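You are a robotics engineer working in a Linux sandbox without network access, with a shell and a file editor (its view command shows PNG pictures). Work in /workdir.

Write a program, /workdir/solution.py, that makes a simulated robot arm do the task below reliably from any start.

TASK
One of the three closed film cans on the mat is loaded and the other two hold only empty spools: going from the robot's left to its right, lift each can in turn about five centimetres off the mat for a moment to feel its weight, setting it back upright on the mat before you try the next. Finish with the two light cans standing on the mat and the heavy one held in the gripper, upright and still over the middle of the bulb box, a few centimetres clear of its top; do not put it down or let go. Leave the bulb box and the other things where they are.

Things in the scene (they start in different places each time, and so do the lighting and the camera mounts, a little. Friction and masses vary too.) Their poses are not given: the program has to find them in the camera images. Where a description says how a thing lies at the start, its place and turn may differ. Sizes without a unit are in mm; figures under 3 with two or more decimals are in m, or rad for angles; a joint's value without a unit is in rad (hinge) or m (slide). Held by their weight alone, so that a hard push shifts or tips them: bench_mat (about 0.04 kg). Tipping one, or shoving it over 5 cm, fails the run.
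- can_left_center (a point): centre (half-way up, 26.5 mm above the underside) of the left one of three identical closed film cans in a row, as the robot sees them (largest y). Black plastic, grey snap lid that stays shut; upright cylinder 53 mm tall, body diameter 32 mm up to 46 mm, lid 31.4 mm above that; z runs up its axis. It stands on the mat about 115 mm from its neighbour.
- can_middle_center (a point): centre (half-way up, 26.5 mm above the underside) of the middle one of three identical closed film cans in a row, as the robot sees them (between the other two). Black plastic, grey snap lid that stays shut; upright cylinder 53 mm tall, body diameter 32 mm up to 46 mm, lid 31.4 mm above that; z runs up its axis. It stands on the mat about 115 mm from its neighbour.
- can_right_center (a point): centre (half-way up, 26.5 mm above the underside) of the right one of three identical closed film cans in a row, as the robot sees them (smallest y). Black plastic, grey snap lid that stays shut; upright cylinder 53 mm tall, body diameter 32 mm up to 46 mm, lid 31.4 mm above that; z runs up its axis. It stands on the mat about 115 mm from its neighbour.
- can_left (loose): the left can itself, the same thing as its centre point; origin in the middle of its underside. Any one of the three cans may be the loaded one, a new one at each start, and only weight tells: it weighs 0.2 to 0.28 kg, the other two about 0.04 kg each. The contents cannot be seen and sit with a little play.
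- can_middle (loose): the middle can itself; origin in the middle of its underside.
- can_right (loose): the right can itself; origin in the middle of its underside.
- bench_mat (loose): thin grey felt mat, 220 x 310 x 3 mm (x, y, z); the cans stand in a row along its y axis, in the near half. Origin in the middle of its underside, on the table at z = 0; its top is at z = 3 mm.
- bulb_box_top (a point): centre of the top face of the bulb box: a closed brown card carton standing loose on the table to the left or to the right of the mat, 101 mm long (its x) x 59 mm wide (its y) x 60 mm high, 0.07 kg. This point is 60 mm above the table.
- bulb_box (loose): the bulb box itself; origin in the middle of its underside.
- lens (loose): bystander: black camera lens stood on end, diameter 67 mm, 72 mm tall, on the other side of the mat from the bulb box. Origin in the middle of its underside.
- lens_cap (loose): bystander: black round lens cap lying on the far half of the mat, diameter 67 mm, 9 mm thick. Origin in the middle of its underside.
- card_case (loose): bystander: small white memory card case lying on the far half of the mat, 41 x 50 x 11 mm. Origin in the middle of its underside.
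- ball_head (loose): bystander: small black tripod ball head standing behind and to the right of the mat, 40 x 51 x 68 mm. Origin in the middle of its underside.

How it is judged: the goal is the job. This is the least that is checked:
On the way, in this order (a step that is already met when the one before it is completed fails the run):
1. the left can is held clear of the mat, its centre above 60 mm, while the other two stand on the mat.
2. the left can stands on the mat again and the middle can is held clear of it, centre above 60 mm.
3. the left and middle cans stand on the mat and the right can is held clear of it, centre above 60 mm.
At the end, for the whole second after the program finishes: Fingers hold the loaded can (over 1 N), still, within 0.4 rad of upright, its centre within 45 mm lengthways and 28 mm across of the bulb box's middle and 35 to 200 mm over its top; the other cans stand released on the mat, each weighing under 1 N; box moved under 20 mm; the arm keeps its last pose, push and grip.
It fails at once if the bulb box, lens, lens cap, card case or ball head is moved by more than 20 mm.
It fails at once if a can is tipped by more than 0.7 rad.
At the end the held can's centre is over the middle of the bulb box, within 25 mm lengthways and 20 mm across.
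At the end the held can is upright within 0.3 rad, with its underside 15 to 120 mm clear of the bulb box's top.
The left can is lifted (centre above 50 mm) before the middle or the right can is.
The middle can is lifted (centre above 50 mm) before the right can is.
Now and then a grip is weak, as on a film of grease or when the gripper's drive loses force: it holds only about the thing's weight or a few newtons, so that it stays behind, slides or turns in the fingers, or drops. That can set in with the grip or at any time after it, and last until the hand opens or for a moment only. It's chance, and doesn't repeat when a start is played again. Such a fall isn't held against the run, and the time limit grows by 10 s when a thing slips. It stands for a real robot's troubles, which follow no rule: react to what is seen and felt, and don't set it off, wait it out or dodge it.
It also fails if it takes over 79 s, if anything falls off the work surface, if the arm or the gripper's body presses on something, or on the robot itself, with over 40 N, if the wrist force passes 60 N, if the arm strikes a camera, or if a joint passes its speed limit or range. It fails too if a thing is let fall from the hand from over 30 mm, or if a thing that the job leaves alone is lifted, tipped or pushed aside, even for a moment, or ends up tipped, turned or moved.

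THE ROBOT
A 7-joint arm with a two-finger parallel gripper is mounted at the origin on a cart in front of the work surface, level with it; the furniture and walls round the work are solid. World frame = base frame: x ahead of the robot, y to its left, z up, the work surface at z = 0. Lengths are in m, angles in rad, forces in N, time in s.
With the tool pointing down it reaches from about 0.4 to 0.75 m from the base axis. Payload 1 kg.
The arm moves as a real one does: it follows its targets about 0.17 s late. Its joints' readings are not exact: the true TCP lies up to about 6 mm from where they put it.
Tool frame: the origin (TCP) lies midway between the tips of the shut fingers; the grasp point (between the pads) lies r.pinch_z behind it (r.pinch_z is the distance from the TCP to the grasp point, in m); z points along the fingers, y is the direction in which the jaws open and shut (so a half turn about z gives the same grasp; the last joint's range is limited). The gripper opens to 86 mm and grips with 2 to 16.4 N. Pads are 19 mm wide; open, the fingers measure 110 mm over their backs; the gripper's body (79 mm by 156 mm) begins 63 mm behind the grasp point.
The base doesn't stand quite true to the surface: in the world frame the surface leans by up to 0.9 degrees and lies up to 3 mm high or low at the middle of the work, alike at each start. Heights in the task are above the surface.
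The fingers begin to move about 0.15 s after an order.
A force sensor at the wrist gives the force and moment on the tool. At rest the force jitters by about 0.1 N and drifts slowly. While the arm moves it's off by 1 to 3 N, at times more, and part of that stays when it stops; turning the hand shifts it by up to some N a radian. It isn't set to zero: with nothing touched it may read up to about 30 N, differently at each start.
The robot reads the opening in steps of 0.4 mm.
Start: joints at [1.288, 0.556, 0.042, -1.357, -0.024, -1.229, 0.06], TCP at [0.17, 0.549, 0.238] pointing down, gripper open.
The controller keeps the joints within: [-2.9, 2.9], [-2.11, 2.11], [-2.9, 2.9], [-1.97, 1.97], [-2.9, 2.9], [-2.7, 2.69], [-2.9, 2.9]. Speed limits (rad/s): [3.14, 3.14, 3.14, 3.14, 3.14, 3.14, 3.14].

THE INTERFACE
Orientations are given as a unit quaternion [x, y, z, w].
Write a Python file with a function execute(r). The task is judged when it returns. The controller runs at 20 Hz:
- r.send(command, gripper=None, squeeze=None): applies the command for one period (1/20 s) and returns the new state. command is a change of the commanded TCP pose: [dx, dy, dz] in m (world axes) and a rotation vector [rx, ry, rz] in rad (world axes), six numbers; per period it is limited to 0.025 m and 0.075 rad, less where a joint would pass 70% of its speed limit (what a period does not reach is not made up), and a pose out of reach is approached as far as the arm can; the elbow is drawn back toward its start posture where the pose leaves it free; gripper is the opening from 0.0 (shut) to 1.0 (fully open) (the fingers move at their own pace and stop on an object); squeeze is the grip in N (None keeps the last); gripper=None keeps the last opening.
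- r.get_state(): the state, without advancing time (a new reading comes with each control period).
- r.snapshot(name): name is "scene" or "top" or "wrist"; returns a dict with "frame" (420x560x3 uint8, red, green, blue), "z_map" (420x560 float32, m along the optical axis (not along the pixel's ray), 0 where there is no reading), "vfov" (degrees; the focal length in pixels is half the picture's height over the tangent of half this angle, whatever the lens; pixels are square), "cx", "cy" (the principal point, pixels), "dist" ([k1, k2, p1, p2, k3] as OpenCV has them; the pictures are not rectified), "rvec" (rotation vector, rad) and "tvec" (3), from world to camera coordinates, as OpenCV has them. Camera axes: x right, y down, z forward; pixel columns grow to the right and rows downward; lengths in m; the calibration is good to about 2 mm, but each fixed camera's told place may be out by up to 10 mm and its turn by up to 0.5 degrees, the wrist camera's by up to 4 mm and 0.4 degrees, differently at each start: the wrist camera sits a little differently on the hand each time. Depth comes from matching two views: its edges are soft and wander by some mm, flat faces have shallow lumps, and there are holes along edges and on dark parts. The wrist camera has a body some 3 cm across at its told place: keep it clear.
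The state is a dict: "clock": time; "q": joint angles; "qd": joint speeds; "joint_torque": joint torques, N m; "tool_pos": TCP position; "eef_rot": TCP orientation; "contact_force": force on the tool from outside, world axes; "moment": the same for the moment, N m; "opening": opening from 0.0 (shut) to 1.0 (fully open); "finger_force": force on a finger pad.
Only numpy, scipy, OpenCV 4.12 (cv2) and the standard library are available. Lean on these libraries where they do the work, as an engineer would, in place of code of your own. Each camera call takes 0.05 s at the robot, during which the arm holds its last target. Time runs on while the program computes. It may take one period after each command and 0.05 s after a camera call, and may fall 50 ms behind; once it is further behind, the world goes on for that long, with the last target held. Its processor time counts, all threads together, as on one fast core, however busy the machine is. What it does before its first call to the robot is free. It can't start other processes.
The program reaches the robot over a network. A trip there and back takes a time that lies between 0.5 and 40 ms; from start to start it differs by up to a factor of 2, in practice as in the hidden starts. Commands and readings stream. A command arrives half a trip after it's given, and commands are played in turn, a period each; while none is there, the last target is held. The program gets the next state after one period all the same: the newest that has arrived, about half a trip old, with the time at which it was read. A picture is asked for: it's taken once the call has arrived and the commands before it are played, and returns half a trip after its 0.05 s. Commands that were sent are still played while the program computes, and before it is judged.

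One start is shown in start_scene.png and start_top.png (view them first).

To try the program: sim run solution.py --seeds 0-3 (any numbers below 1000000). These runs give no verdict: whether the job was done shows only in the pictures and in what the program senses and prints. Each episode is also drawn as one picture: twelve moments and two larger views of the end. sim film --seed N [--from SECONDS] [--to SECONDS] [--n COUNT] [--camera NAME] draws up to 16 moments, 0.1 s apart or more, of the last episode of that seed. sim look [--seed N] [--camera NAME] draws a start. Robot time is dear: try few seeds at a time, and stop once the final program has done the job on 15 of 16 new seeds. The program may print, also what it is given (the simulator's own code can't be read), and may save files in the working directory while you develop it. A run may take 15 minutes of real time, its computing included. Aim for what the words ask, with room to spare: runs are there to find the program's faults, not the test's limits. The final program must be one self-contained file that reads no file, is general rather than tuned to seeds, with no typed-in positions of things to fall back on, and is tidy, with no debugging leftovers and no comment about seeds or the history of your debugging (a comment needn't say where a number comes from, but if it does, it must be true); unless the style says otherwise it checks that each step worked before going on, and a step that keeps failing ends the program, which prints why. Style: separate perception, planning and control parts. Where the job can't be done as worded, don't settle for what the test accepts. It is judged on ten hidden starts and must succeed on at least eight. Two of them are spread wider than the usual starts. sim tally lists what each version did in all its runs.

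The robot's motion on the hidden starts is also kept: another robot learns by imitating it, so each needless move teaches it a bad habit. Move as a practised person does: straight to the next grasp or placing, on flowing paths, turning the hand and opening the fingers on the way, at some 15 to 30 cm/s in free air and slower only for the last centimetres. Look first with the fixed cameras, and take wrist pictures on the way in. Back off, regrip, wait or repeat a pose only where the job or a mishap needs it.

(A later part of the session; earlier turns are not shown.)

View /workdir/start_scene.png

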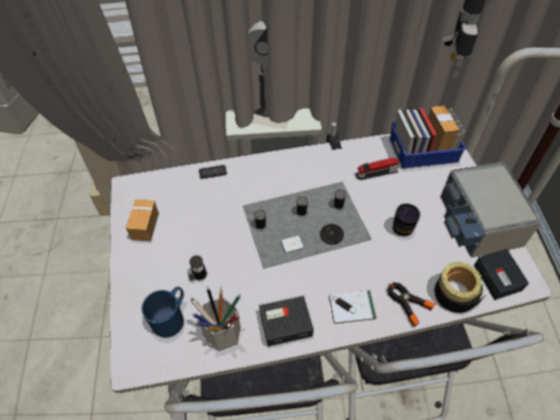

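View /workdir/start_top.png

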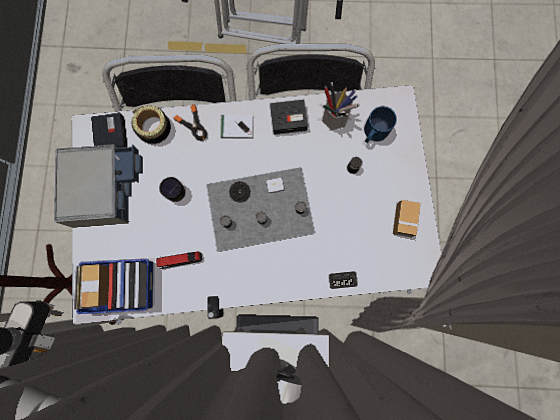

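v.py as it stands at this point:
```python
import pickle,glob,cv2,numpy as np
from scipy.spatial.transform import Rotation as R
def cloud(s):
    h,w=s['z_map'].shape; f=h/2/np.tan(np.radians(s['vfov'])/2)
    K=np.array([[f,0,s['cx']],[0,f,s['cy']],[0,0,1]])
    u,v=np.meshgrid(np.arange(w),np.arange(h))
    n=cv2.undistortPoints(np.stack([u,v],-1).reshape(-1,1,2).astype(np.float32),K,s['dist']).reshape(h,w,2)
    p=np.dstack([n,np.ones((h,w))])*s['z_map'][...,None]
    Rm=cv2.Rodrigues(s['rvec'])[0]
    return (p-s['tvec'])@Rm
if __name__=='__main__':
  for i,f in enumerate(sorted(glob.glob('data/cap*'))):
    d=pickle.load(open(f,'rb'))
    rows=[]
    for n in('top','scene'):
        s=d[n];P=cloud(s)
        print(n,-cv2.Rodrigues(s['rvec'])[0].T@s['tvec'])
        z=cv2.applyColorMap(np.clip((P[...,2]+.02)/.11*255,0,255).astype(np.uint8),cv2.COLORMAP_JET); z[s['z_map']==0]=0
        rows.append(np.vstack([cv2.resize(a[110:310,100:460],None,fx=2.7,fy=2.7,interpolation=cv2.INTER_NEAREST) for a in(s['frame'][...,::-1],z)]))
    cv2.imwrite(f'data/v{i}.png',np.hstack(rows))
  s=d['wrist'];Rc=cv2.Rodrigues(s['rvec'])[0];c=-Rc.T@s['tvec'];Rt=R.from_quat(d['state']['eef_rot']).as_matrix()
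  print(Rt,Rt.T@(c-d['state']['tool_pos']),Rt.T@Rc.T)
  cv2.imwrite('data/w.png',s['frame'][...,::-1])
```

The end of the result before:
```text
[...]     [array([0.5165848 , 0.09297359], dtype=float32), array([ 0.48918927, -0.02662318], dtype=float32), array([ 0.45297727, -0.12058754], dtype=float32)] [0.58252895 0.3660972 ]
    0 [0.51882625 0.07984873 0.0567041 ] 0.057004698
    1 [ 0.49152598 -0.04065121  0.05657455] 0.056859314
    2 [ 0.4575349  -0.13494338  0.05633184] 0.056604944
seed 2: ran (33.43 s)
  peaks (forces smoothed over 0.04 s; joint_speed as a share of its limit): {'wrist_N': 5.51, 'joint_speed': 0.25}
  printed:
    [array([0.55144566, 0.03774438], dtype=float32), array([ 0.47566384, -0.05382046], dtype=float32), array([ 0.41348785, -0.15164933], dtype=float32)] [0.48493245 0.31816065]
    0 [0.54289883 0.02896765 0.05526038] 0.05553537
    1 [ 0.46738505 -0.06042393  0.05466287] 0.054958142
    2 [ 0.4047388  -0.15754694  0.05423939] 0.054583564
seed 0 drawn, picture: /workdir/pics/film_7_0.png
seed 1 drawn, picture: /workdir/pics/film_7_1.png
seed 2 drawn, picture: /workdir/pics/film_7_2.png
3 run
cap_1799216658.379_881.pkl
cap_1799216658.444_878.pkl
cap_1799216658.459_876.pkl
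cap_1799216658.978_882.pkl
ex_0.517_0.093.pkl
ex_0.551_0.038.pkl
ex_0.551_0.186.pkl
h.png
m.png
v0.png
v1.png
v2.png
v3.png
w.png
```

```bash
cd /workdir; python3 -c "import matplotlib; print(matplotlib.__version__)"; cat > pl.py <<'E'
import pickle,glob,sys,numpy as np,cv2
def plot(log,w=1900,h=170):
    t=np.array([l['clock'] for l in log]);F=np.array([l['contact_force'] for l in log]);T=np.array([l['joint_torque'] for l in log])
    rows=[]
    for name,ys in (('z',[[l['tool_pos'][2] for l in log]]),('Fz',[F[:,2]-F[0,2]]),('Fxy',[F[:,0]-F[0,0],F[:,1]-F[0,1]]),('open',[[l['opening']*86 for l in log]]),('ff',[[l['finger_force'] for l in log]]),('tau',[T[:,1]-T[60:,1].mean(),T[:,3]-T[60:,3].mean()])):
        hh=h*2 if name=='Fz' else h
        im=np.full((hh,w,3),255,np.uint8);ys=np.array(ys);lo,hi=ys.min(),ys.max()+1e-6
        for s in range(int(t[-1])+1): x=int(s/t[-1]*(w-1));cv2.line(im,(x,0),(x,hh),(225,225,225));cv2.putText(im,str(s),(x,hh-2),0,.35,(0,0,0))
        if name=='Fz':
            for k in range(int(lo),int(hi)+1): y=int((hi-k)/(hi-lo)*(hh-10)+5);cv2.line(im,(0,y),(w,y),(200,200,200))
        for y,c in zip(ys,((200,0,0),(0,0,200))): cv2.polylines(im,[np.c_[t/t[-1]*(w-1),(hi-y)/(hi-lo)*(hh-10)+5].astype(np.int32)],False,c)
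        cv2.putText(im,f'{name} {lo:.3f}..{hi:.3f}',(5,14),0,.5,(0,100,0));rows.append(im)
    return np.vstack(rows)
if __name__=='__main__':
  for i,f in enumerate(sorted(glob.glob('data/ex_*'))):
    d=pickle.load(open(f,'rb'));cv2.imwrite(f'data/pl{i}.png',plot(d['log']))
E
python3 pl.py
```

View /workdir/pics/film_7_0.png

View /workdir/data/pl0.png

View /workdir/data/pl1.png

View /workdir/data/pl2.png

```text
Traceback (most recent call last):
  File "<string>", line 1, in <module>
    import matplotlib; print(matplotlib.__version__)
    ^^^^^^^^^^^^^^^^^
ModuleNotFoundError: No module named 'matplotlib'
```

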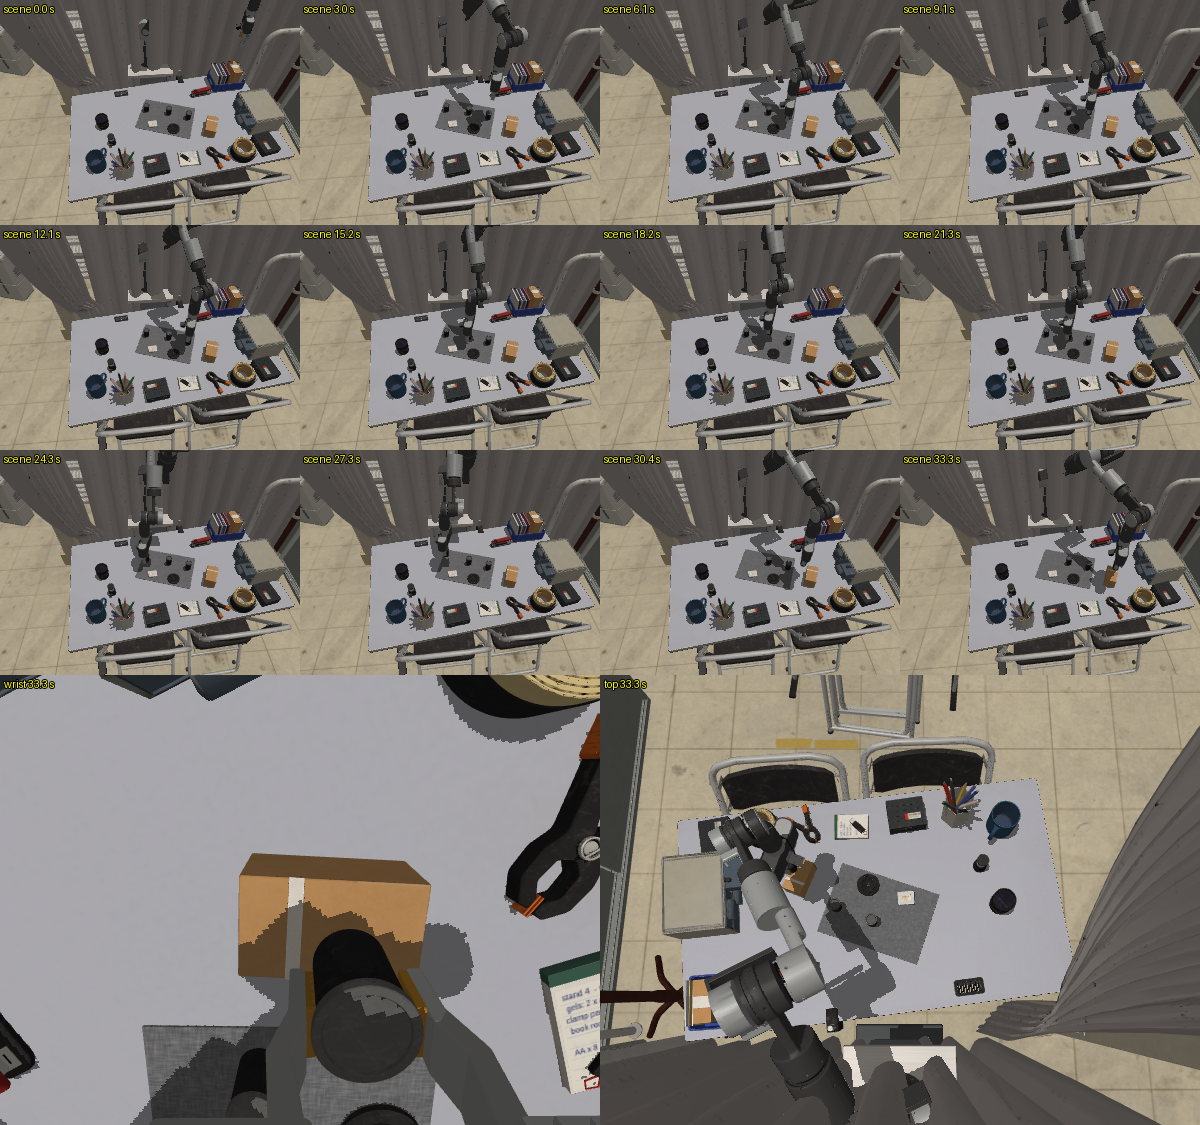

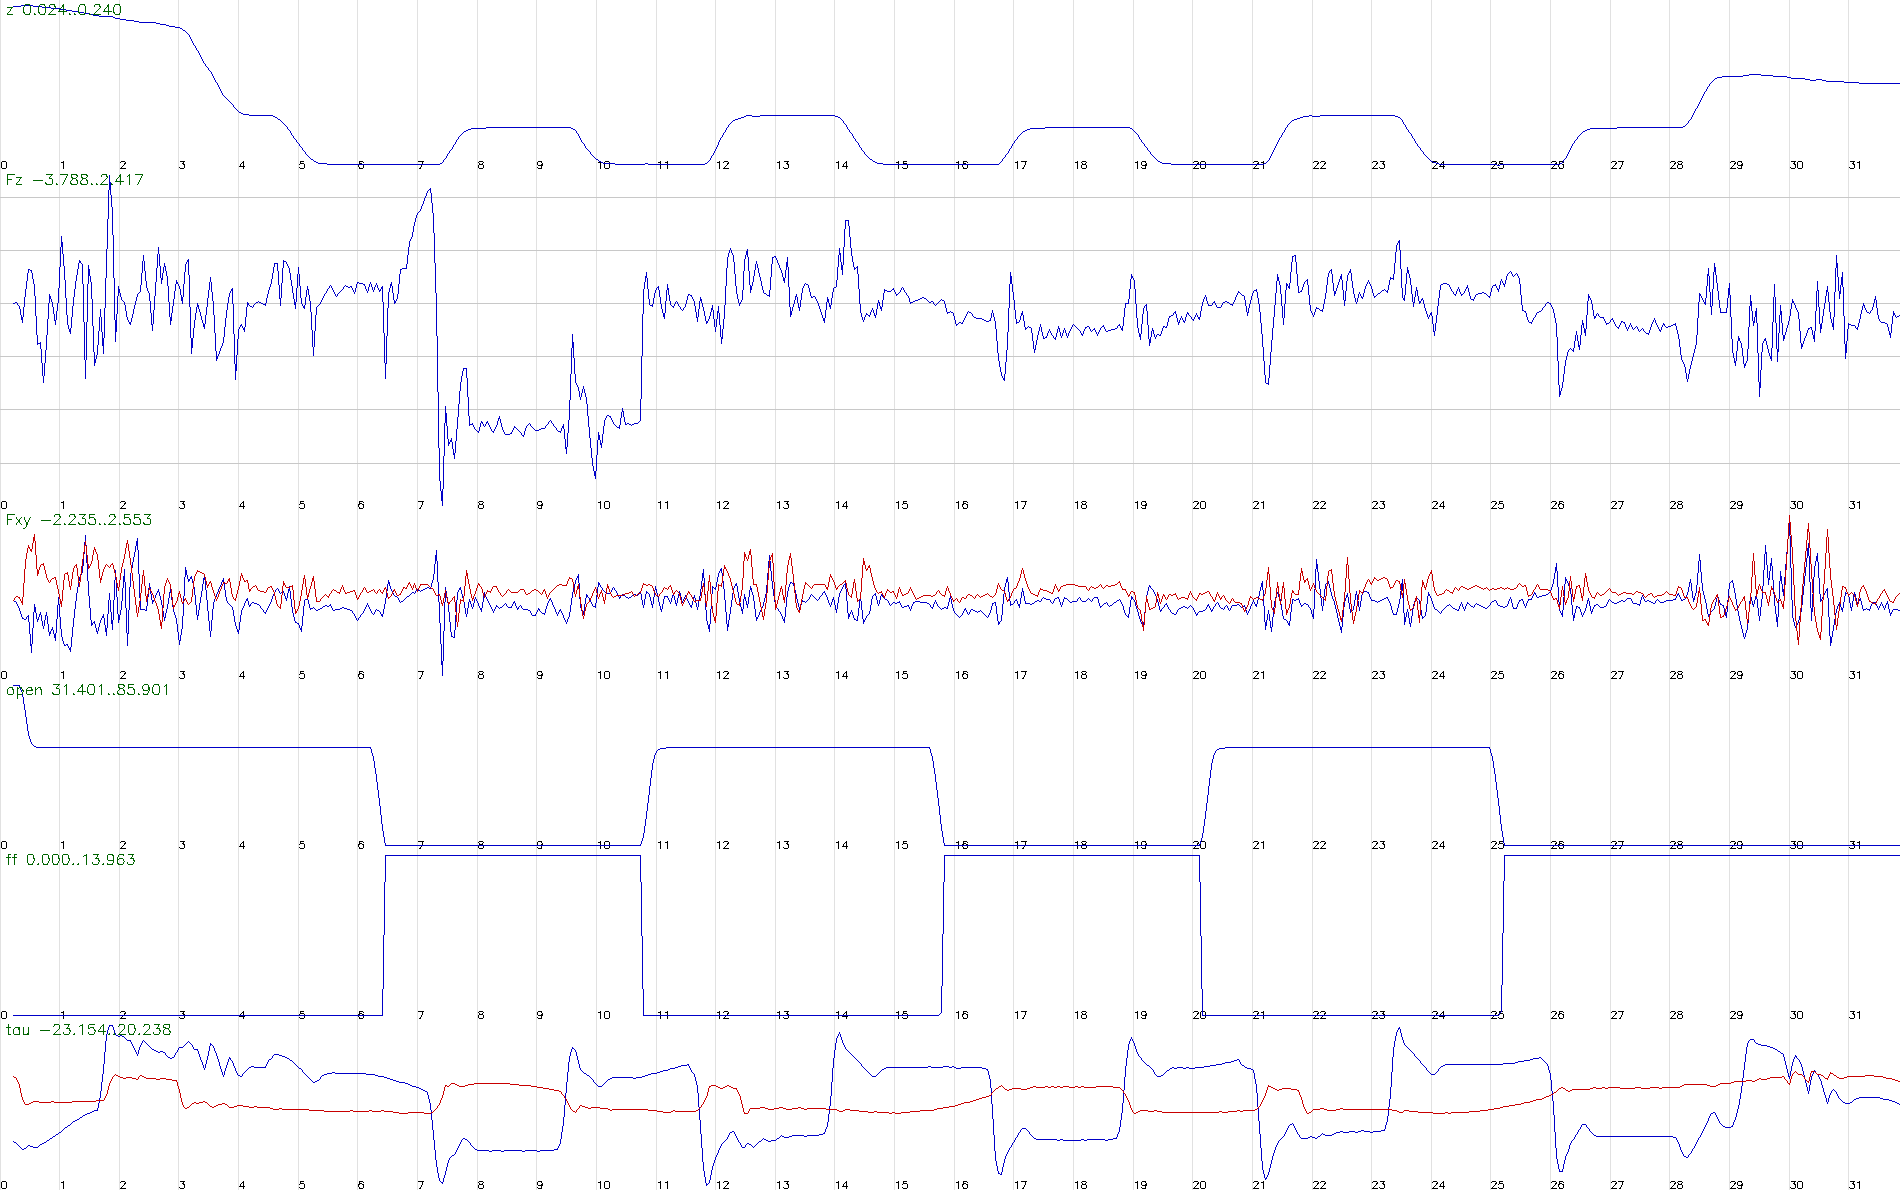

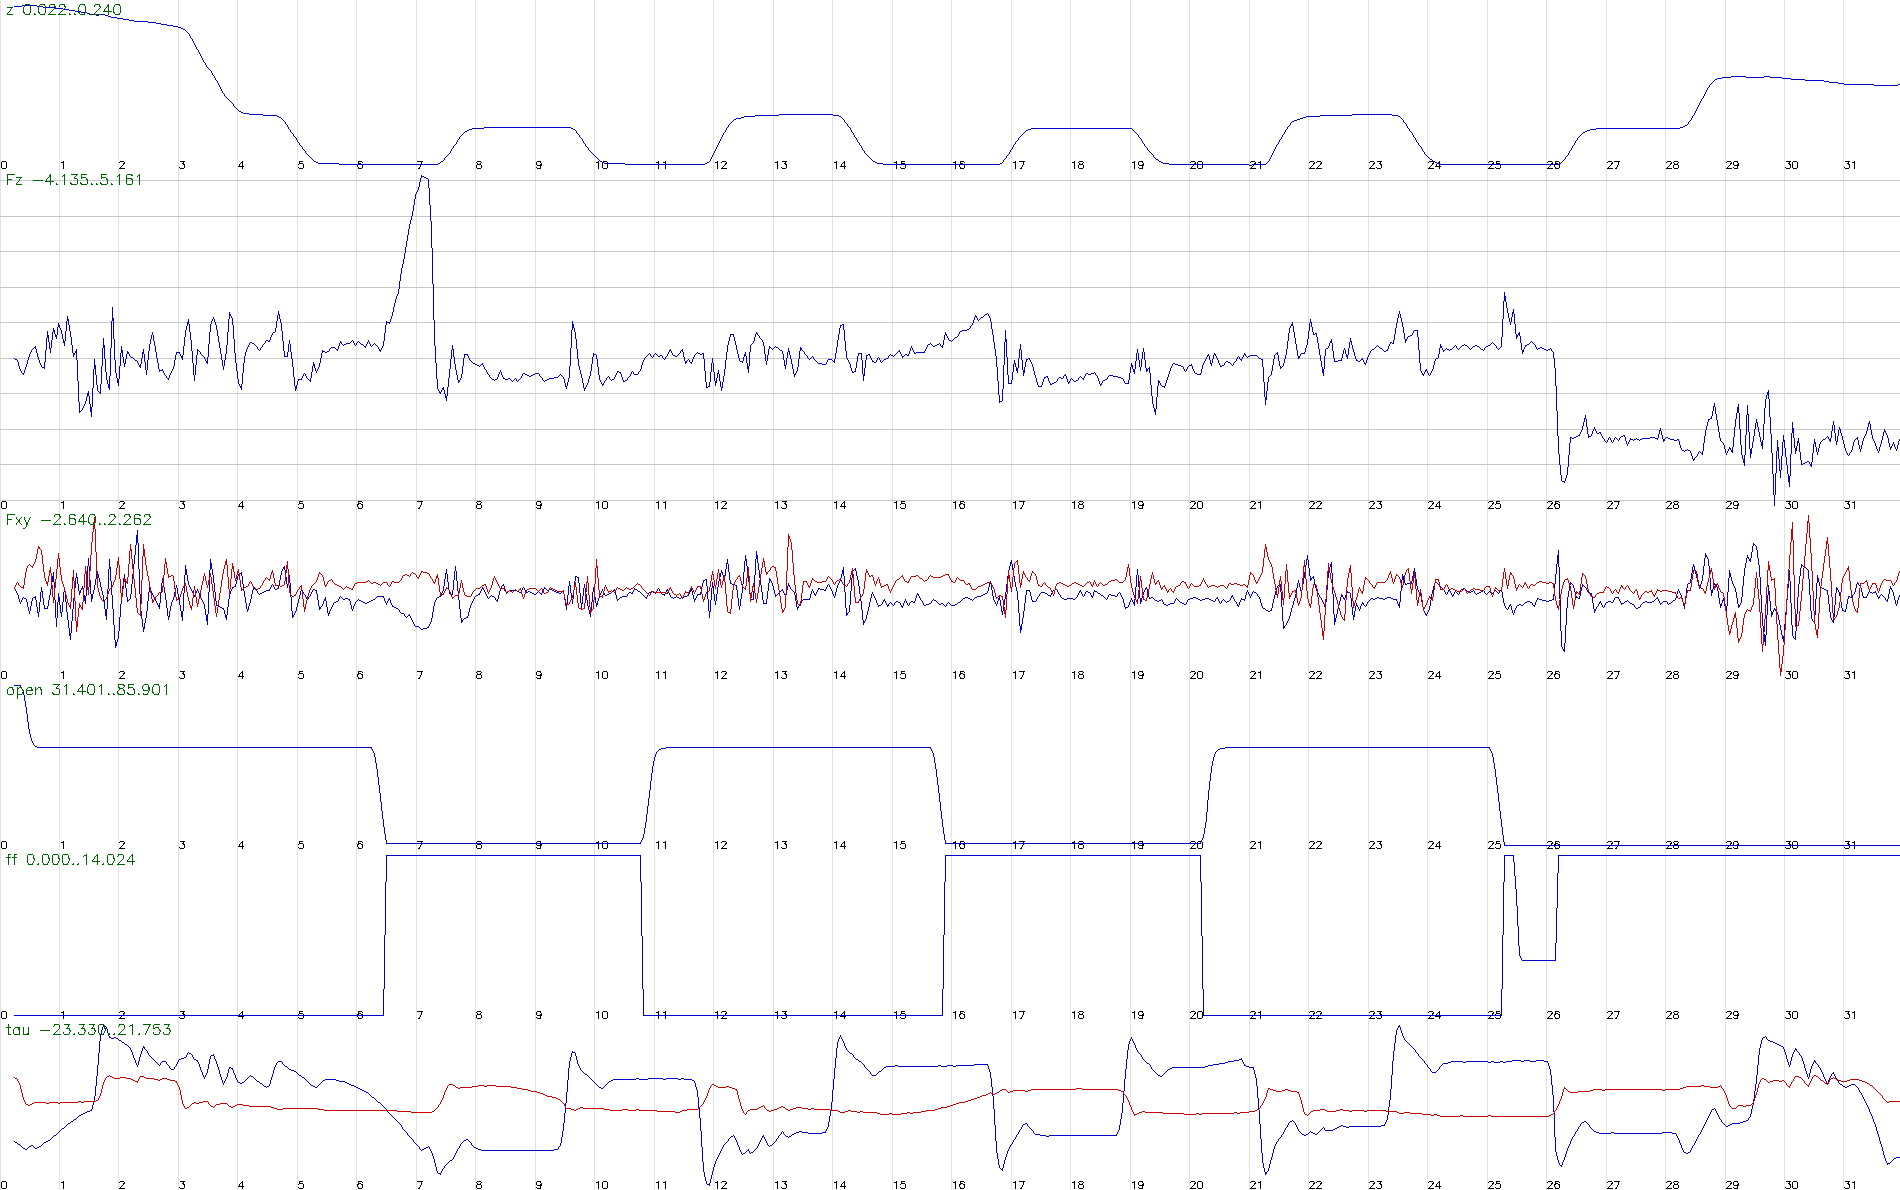

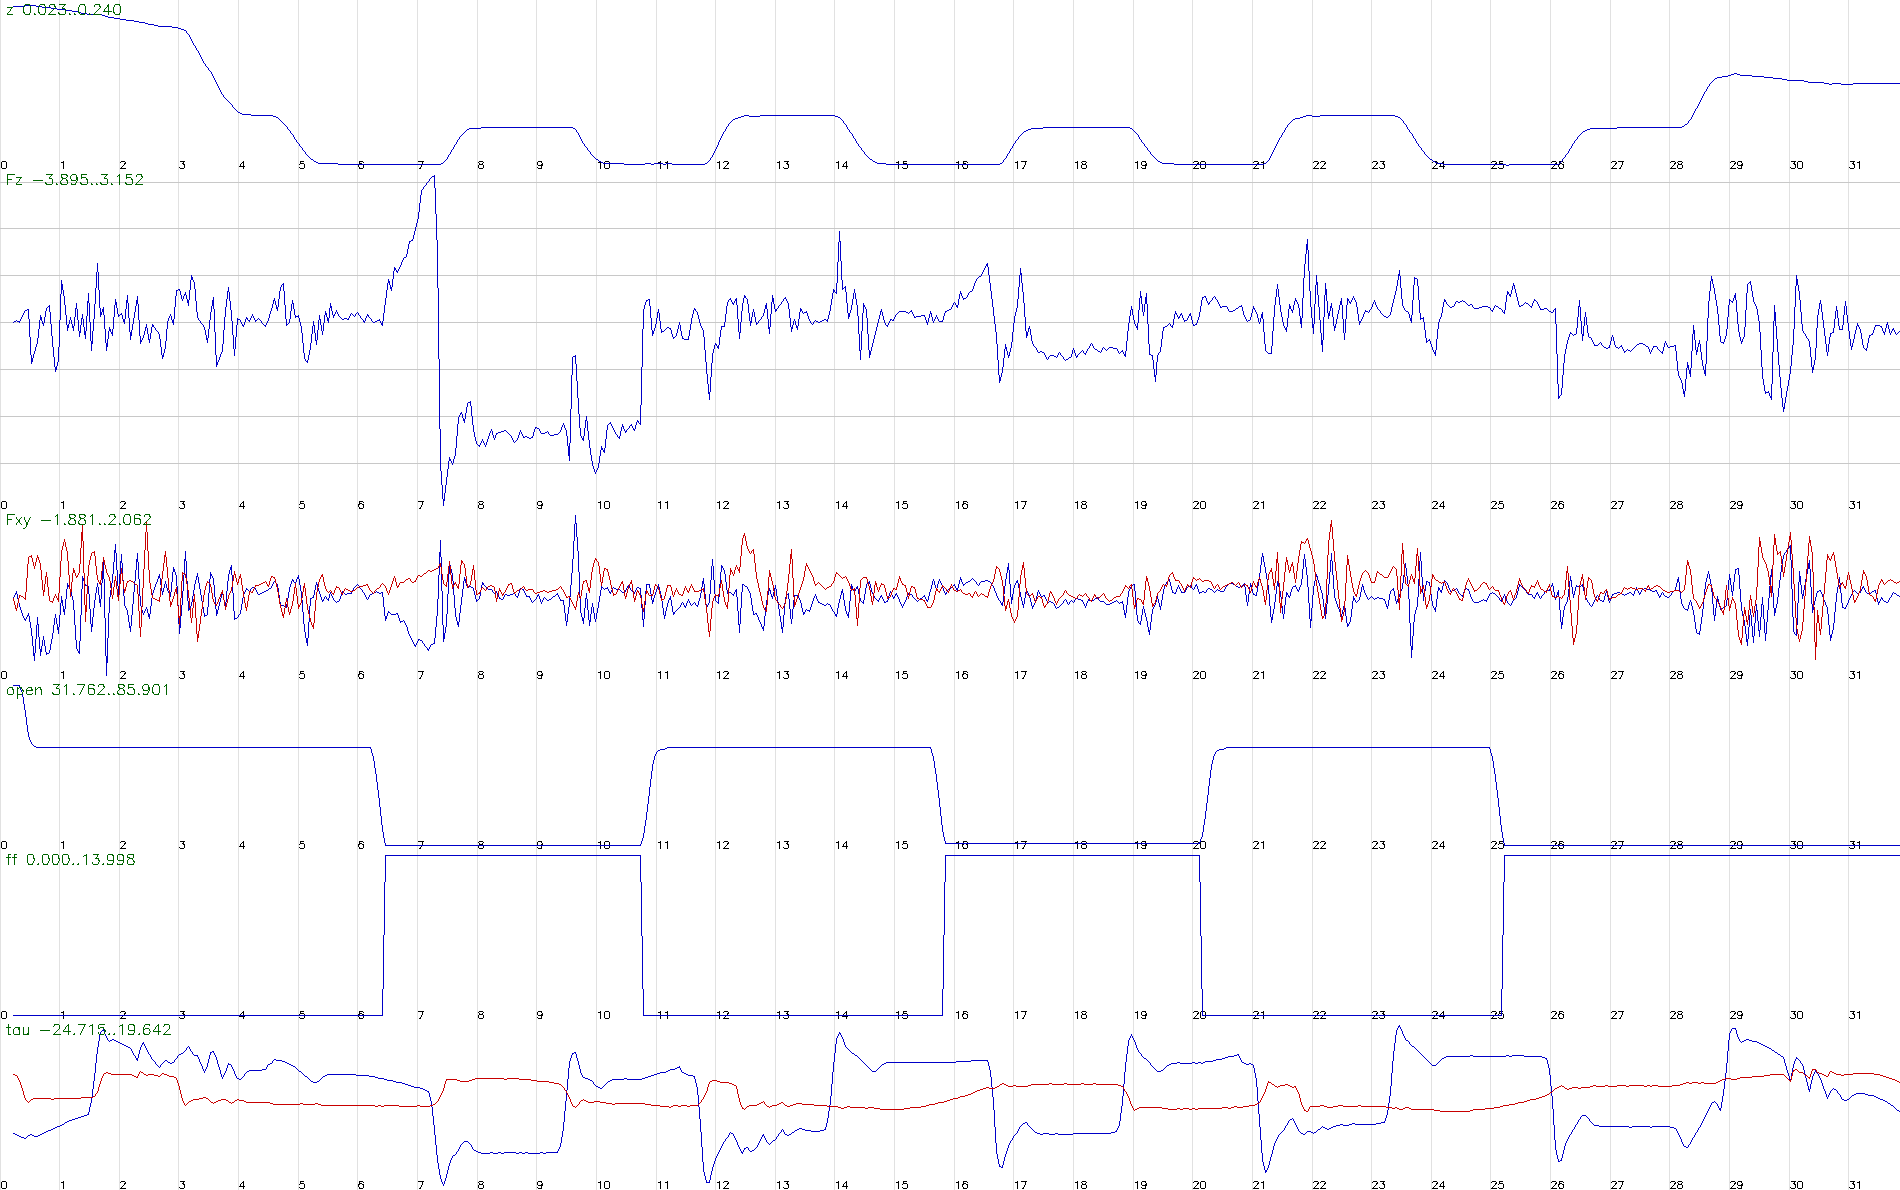

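```bash
cd /workdir; cat > w2.py <<'E'
from v import *
d=pickle.load(open(sorted(glob.glob('data/ex_*'))[0],'rb'))
ims=[]
for tag,n,im,s,c in d['pics']:
    if tag in('in_mv46','hover1_mv10','hover1','open1','closed1','held1','carry_mv30','carry_mv35') and n=='wrist':
        P=cloud(im);z=cv2.applyColorMap(np.clip((P[...,2]+.01)/.16*255,0,255).astype(np.uint8),cv2.COLORMAP_JET); z[im['z_map']==0]=0
        f=im['frame'][...,::-1].copy();cv2.putText(f,tag,(5,20),0,.6,(0,0,255));ims.append(np.vstack([f,z]))
cv2.imwrite('data/w.png',np.hstack(ims[:4]));cv2.imwrite('data/w2.png',np.hstack(ims[4:]))
np.set_printoptions(precision=2,suppress=True,linewidth=200)
for l in d['log'][::2][:135]: print(round(l['clock'],2),l['tag'],l['cmd']*1e3,(l['tool_pos']-l['cmd'])*1e3,round(l['opening']*86,1),l['q'][[3,6]])
E
python3 w2.py
```

View /workdir/data/w.png

View /workdir/data/w2.png

```text
0.23 in [169.16 549.09 238.17] [-0.35  0.6   0.14] 85.9 [-1.36  0.06]
0.33 in [172.35 544.9  237.91] [-3.8   4.86  0.55] 85.9 [-1.36  0.06]
0.43 in [178.48 536.85 237.41] [-9.24 13.46  2.57] 76.2 [-1.36  0.05]
0.53 in [187.29 525.29 236.7 ] [-13.44  18.78   2.94] 66.1 [-1.37  0.04]
0.63 in [198.5  510.57 235.79] [-15.75  22.4    2.45] 64.6 [-1.4   0.02]
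0.73 in [211.84 493.05 234.71] [-18.94  26.73   2.64] 64.6 [-1.43 -0.01]
0.83 in [227.06 473.08 233.47] [-21.86  31.     3.04] 64.6 [-1.46 -0.04]
0.93 in [243.88 451.   232.11] [-24.57  34.97   3.51] 64.6 [-1.5  -0.08]
1.03 in [262.03 427.16 230.64] [-26.84  38.33   3.94] 64.6 [-1.54 -0.13]
1.13 in [281.25 401.92 229.08] [-28.66  41.09   4.31] 64.6 [-1.57 -0.19]
1.23 in [301.28 375.64 227.46] [-30.06  43.21   4.61] 64.6 [-1.61 -0.25]
1.33 in [321.84 348.65 225.79] [-31.05  44.77   4.86] 64.6 [-1.63 -0.32]
1.43 in [342.66 321.3  224.1 ] [-31.66  45.76   5.03] 64.6 [-1.66 -0.39]
1.53 in [363.49 293.96 222.41] [-31.87  46.11   5.12] 64.6 [-1.68 -0.46]
1.63 in [384.05 266.97 220.75] [-31.69  45.9    5.15] 64.6 [-1.69 -0.54]
1.73 in [404.07 240.68 219.12] [-31.17  45.05   5.62] 64.6 [-1.69 -0.62]
1.83 in [423.3  215.45 217.56] [-30.4   43.27   7.78] 64.6 [-1.69 -0.69]
1.93 in [441.45 191.61 216.09] [-31.62  39.59   6.34] 64.6 [-1.69 -0.76]
2.03 in [458.27 169.53 214.73] [-29.31  37.5    6.38] 64.6 [-1.67 -0.83]
2.13 in [473.49 149.56 213.49] [-26.44  34.55   6.16] 64.6 [-1.66 -0.89]
2.3 in [486.83 132.03 212.41] [-14.62  16.51   5.19] 64.6 [-1.62 -0.97]
2.4 in [498.04 117.32 211.5 ] [-17.7   20.1    5.52] 64.6 [-1.61 -1.  ]
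2.5 in [506.85 105.76 210.79] [-15.76  15.9    5.76] 64.6 [-1.59 -1.03]
2.66 in [512.98  97.71 210.29] [-8.3   6.25  4.66] 64.6 [-1.57 -1.07]
2.76 in [516.17  93.51 210.03] [-6.51  6.42  3.21] 64.6 [-1.55 -1.09]
2.86 hover0 [516.58  92.97 209.13] [-2.54  3.02  2.59] 64.6 [-1.54 -1.1 ]
2.96 hover0 [516.58  92.97 202.71] [-0.38  0.17  7.75] 64.6 [-1.54 -1.1 ]
3.06 hover0 [516.58  92.97 191.25] [ 1.53  0.78 16.17] 64.6 [-1.54 -1.1 ]
3.16 hover0 [516.58  92.97 176.19] [ 4.05  0.96 24.  ] 64.6 [-1.55 -1.1 ]
3.26 hover0 [516.58  92.97 158.97] [ 2.63  0.36 27.03] 64.6 [-1.57 -1.1 ]
3.42 hover0 [516.58  92.97 141.03] [ 1.85 -0.36 19.38] 64.6 [-1.6  -1.11]
3.52 hover0 [516.58  92.97 123.81] [ 2.98 -0.61 26.12] 64.6 [-1.61 -1.11]
3.62 hover0 [516.58  92.97 108.75] [ 2.94 -0.52 26.47] 64.6 [-1.63 -1.11]
3.79 hover0 [516.58  92.97  97.29] [ 1.54 -0.49 16.07] 64.6 [-1.65 -1.11]
3.89 hover0 [516.58  92.97  90.87] [ 2.6  -0.23 13.97] 64.6 [-1.66 -1.11]
3.99 hover0 [516.58  92.97  90.  ] [ 1.15 -0.33  6.15] 64.6 [-1.67 -1.11]
4.09 hover0 [516.58  92.97  90.  ] [ 1.06 -0.36  2.17] 64.6 [-1.67 -1.11]
4.19 hover0 [516.58  92.97  90.  ] [ 1.39 -0.13  1.21] 64.6 [-1.67 -1.11]
4.29 hover0 [516.58  92.97  90.  ] [1.31 0.09 0.85] 64.6 [-1.67 -1.11]
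4.45 down0 [516.61  92.83  89.26] [1.   0.55 1.15] 64.6 [-1.67 -1.11]
4.55 down0 [516.79  91.76  83.91] [1.09 1.35 6.22] 64.6 [-1.68 -1.11]
4.65 down0 [517.1   89.93  74.69] [ 1.31  2.55 12.37] 64.6 [-1.68 -1.11]
4.75 down0 [517.5   87.64  63.16] [ 0.92  3.32 16.78] 64.6 [-1.68 -1.11]
4.85 down0 [517.91  85.19  50.85] [ 0.64  3.62 19.05] 64.6 [-1.69 -1.11]
4.95 down0 [518.31  82.89  39.31] [ 0.46  3.44 18.98] 64.6 [-1.7  -1.12]
5.05 down0 [518.62  81.06  30.1 ] [ 0.43  2.75 16.52] 64.6 [-1.7  -1.12]
5.15 down0 [518.8   80.    24.75] [ 0.45  1.67 11.62] 64.6 [-1.71 -1.13]
5.25 base0 [518.83  79.85  24.  ] [0.51 0.3  5.02] 64.6 [-1.71 -1.13]
5.35 base0 [518.83  79.85  24.  ] [ 0.76 -0.28  1.76] 64.6 [-1.71 -1.13]
5.45 base0 [518.83  79.85  24.  ] [ 1.29 -0.18  1.04] 64.6 [-1.71 -1.13]
5.55 base0 [518.83  79.85  24.  ] [ 1.33 -0.12  0.81] 64.6 [-1.71 -1.13]
5.65 base0 [518.83  79.85  24.  ] [ 1.25 -0.07  0.63] 64.6 [-1.71 -1.13]
5.75 base0 [518.83  79.85  24.  ] [ 1.16 -0.04  0.49] 64.6 [-1.71 -1.13]
5.85 base0 [518.83  79.85  24.  ] [ 1.1  -0.01  0.4 ] 64.6 [-1.71 -1.13]
5.95 base0 [518.83  79.85  24.  ] [1.01 0.02 0.31] 64.6 [-1.71 -1.13]
6.11 close0 [518.83  79.85  24.  ] [ 1.03 -0.14  0.28] 64.6 [-1.71 -1.13]
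6.21 close0 [518.83  79.85  24.  ] [ 1.   -0.22  0.24] 64.6 [-1.71 -1.13]
6.31 close0 [518.83  79.85  24.  ] [ 1.   -0.21  0.23] 54.5 [-1.71 -1.13]
6.41 close0 [518.83  79.85  24.  ] [ 0.97 -0.25  0.17] 37.2 [-1.71 -1.13]
6.51 close0 [518.83  79.85  24.  ] [ 1.32 -0.26  0.19] 31.4 [-1.71 -1.13]
6.61 close0 [518.83  79.85  24.  ] [ 1.31 -0.24  0.19] 31.4 [-1.71 -1.13]
6.71 close0 [518.83  79.85  24.  ] [ 1.32 -0.26  0.17] 31.4 [-1.71 -1.13]
6.81 close0 [518.83  79.85  24.  ] [ 1.33 -0.28  0.18] 31.4 [-1.71 -1.13]
6.91 close0 [518.83  79.85  24.  ] [ 1.32 -0.27  0.17] 31.4 [-1.71 -1.13]
7.01 close0 [518.83  79.85  24.  ] [ 1.31 -0.25  0.17] 31.4 [-1.71 -1.13]
7.17 lift0 [518.83  79.85  24.99] [ 1.28 -0.25 -0.82] 31.4 [-1.71 -1.13]
7.28 lift0 [518.83  79.85  31.82] [ 1.3  -0.27 -7.64] 31.4 [-1.71 -1.13]
7.38 lift0 [518.83  79.85  42.81] [ -2.26  -0.65 -18.24] 31.4 [-1.72 -1.13]
7.47 lift0 [518.83  79.85  55.2 ] [ -3.9   -0.88 -22.9 ] 31.4 [-1.72 -1.13]
7.58 lift0 [518.83  79.85  66.19] [ -3.63  -0.74 -21.34] 31.4 [-1.71 -1.13]
7.67 lift0 [518.83  79.85  73.02] [ -1.17  -0.12 -15.52] 31.4 [-1.7  -1.12]
7.78 hold0 [518.83  79.85  74.  ] [ 0.63  0.29 -6.55] 31.4 [-1.7  -1.12]
7.88 hold0 [518.83  79.85  74.  ] [ 0.76  0.33 -2.16] 31.4 [-1.69 -1.12]
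7.97 hold0 [518.83  79.85  74.  ] [ 0.38  0.16 -1.12] 31.4 [-1.69 -1.12]
8.07 hold0 [518.83  79.85  74.  ] [ 0.47 -0.6  -0.62] 31.4 [-1.69 -1.12]
8.18 hold0 [518.83  79.85  74.  ] [ 0.71 -0.92 -0.27] 31.4 [-1.69 -1.12]
8.28 hold0 [518.83  79.85  74.  ] [ 0.77 -0.43 -0.08] 31.4 [-1.69 -1.12]
8.38 hold0 [518.83  79.85  74.  ] [ 0.87 -0.43  0.12] 31.4 [-1.69 -1.12]
8.47 hold0 [518.83  79.85  74.  ] [ 0.94 -0.56  0.24] 31.4 [-1.69 -1.12]
8.57 hold0 [518.83  79.85  74.  ] [ 1.   -0.53  0.34] 31.4 [-1.69 -1.12]
8.68 hold0 [518.83  79.85  74.  ] [ 1.04 -0.73  0.42] 31.4 [-1.69 -1.12]
8.78 hold0 [518.83  79.85  74.  ] [ 1.06 -0.72  0.49] 31.4 [-1.69 -1.12]
8.88 hold0 [518.83  79.85  74.  ] [ 1.12 -0.81  0.56] 31.4 [-1.69 -1.12]
8.97 hold0 [518.83  79.85  74.  ] [ 1.16 -0.84  0.61] 31.4 [-1.69 -1.12]
9.07 hold0 [518.83  79.85  74.  ] [ 1.21 -0.93  0.67] 31.4 [-1.69 -1.12]
9.18 hold0 [518.83  79.85  74.  ] [ 1.23 -0.94  0.72] 31.4 [-1.69 -1.12]
9.34 lower0 [518.83  79.85  73.28] [1.18 0.55 1.29] 31.4 [-1.69 -1.12]
9.44 lower0 [518.83  79.85  68.1 ] [1.24 0.58 6.42] 31.4 [-1.69 -1.12]
9.54 lower0 [518.83  79.85  59.43] [ 3.57  0.71 14.95] 31.4 [-1.69 -1.12]
9.64 lower0 [518.83  79.85  49.  ] [ 6.48  0.94 20.93] 31.4 [-1.69 -1.12]
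9.74 lower0 [518.83  79.85  38.58] [ 2.8   0.14 19.46] 31.4 [-1.7  -1.12]
9.84 lower0 [518.83  79.85  29.91] [ 2.22 -0.32 16.68] 31.4 [-1.71 -1.12]
9.94 lower0 [518.83  79.85  24.73] [ 1.64 -0.55 11.79] 31.4 [-1.71 -1.12]
10.04 set0 [518.83  79.85  24.  ] [ 1.09 -0.76  5.15] 31.4 [-1.72 -1.12]
10.14 set0 [518.83  79.85  24.  ] [ 1.06 -0.75  1.84] 31.4 [-1.72 -1.12]
10.24 set0 [518.83  79.85  24.  ] [ 1.48 -0.43  1.1 ] 31.4 [-1.72 -1.12]
10.34 set0 [518.83  79.85  24.  ] [ 1.48 -0.37  0.86] 31.4 [-1.72 -1.12]
10.44 set0 [518.83  79.85  24.  ] [ 1.34 -0.33  0.65] 31.4 [-1.72 -1.12]
10.54 set0 [518.83  79.85  24.  ] [ 1.24 -0.22  0.52] 31.4 [-1.72 -1.12]
10.64 rel0 [518.83  79.85  24.  ] [ 1.15 -0.25  0.43] 31.4 [-1.72 -1.12]
10.74 rel0 [518.83  79.85  24.  ] [ 1.11 -0.18  0.36] 31.4 [-1.72 -1.12]
10.84 rel0 [518.83  79.85  24.  ] [ 1.9  -0.26  1.01] 41.5 [-1.72 -1.12]
10.94 rel0 [518.83  79.85  24.  ] [ 1.11 -0.26  0.48] 58.5 [-1.72 -1.12]
11.04 rel0 [518.83  79.85  24.  ] [ 1.71 -0.24  0.86] 63.9 [-1.72 -1.12]
11.14 rel0 [518.83  79.85  24.  ] [ 1.48 -0.47  0.64] 64.2 [-1.72 -1.12]
11.24 rel0 [518.83  79.85  24.  ] [ 1.52 -0.66  0.69] 64.6 [-1.72 -1.12]
11.34 rel0 [518.83  79.85  24.  ] [ 1.2  -0.73  0.63] 64.6 [-1.72 -1.12]
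11.44 rel0 [518.83  79.85  24.  ] [ 1.1  -0.61  0.51] 64.6 [-1.72 -1.12]
11.54 rel0 [518.83  79.85  24.  ] [ 1.18 -0.    0.49] 64.6 [-1.72 -1.12]
11.64 up0 [518.83  79.85  25.28] [ 0.99 -0.29 -1.18] 64.6 [-1.72 -1.12]
11.74 up0 [518.83  79.85  34.16] [  0.97  -0.12 -10.03] 64.6 [-1.72 -1.12]
11.84 up0 [518.83  79.85  48.45] [ -2.73  -0.69 -23.31] 64.6 [-1.72 -1.12]
11.94 up0 [518.83  79.85  64.55] [ -3.82  -0.67 -28.65] 64.6 [-1.72 -1.12]
12.04 up0 [518.83  79.85  78.85] [ -1.99   0.36 -26.81] 64.6 [-1.71 -1.12]
12.14 up0 [518.83  79.85  87.73] [ -0.93   0.91 -20.34] 64.6 [-1.7  -1.12]
12.24 hover1 [518.61  79.08  89.01] [ 0.11  1.68 -9.69] 64.6 [-1.69 -1.12]
12.34 hover1 [517.03  73.38  89.07] [ 2.47  6.24 -3.29] 64.6 [-1.69 -1.12]
12.44 hover1 [514.2   63.21  89.16] [ 4.74 15.22 -1.2 ] 64.6 [-1.69 -1.12]
12.54 hover1 [510.48  49.85  89.29] [ 8.44 22.61  0.85] 64.6 [-1.69 -1.14]
12.64 hover1 [506.22  34.57  89.43] [ 8.31 24.07  0.35] 64.6 [-1.71 -1.16]
12.8 hover1 [501.79  18.65  89.58] [ 6.39 15.88  0.61] 64.6 [-1.74 -1.2 ]
12.9 hover1 [497.54   3.38  89.72] [ 7.87 21.61  0.42] 64.6 [-1.75 -1.22]
13.0 hover1 [493.82  -9.99  89.84] [ 7.74 22.49  0.24] 64.6 [-1.76 -1.25]
13.16 hover1 [490.99 -20.16  89.94] [ 5.08 12.4   0.45] 64.6 [-1.78 -1.28]
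13.26 hover1 [489.4  -25.85  89.99] [ 4.57 11.62  0.34] 64.6 [-1.78 -1.3 ]
13.36 hover1 [489.19 -26.62  90.  ] [2.56 4.29 0.35] 64.6 [-1.79 -1.32]
13.46 hover1 [489.19 -26.62  90.  ] [1.59 1.29 0.35] 64.6 [-1.79 -1.32]
13.56 hover1 [489.19 -26.62  90.  ] [1.38 0.64 0.34] 64.6 [-1.79 -1.33]
13.66 hover1 [489.19 -26.62  90.  ] [1.25 0.5  0.25] 64.6 [-1.79 -1.33]
13.82 down1 [489.22 -26.78  89.26] [1.12 0.22 1.07] 64.6 [-1.79 -1.33]
13.93 down1 [489.4  -27.92  83.9 ] [1.3  1.08 6.4 ] 64.6 [-1.79 -1.33]
14.03 down1 [489.73 -29.88  74.66] [ 2.07  2.23 15.03] 64.6 [-1.79 -1.33]
14.12 down1 [490.14 -32.33  63.1 ] [ 2.73  2.79 20.41] 64.6 [-1.8  -1.34]
14.22 down1 [490.58 -34.95  50.76] [ 1.08  2.4  21.38] 64.6 [-1.8  -1.34]
14.32 down1 [490.98 -37.4   39.2 ] [ 0.48  1.39 20.54] 64.6 [-1.81 -1.35]
```

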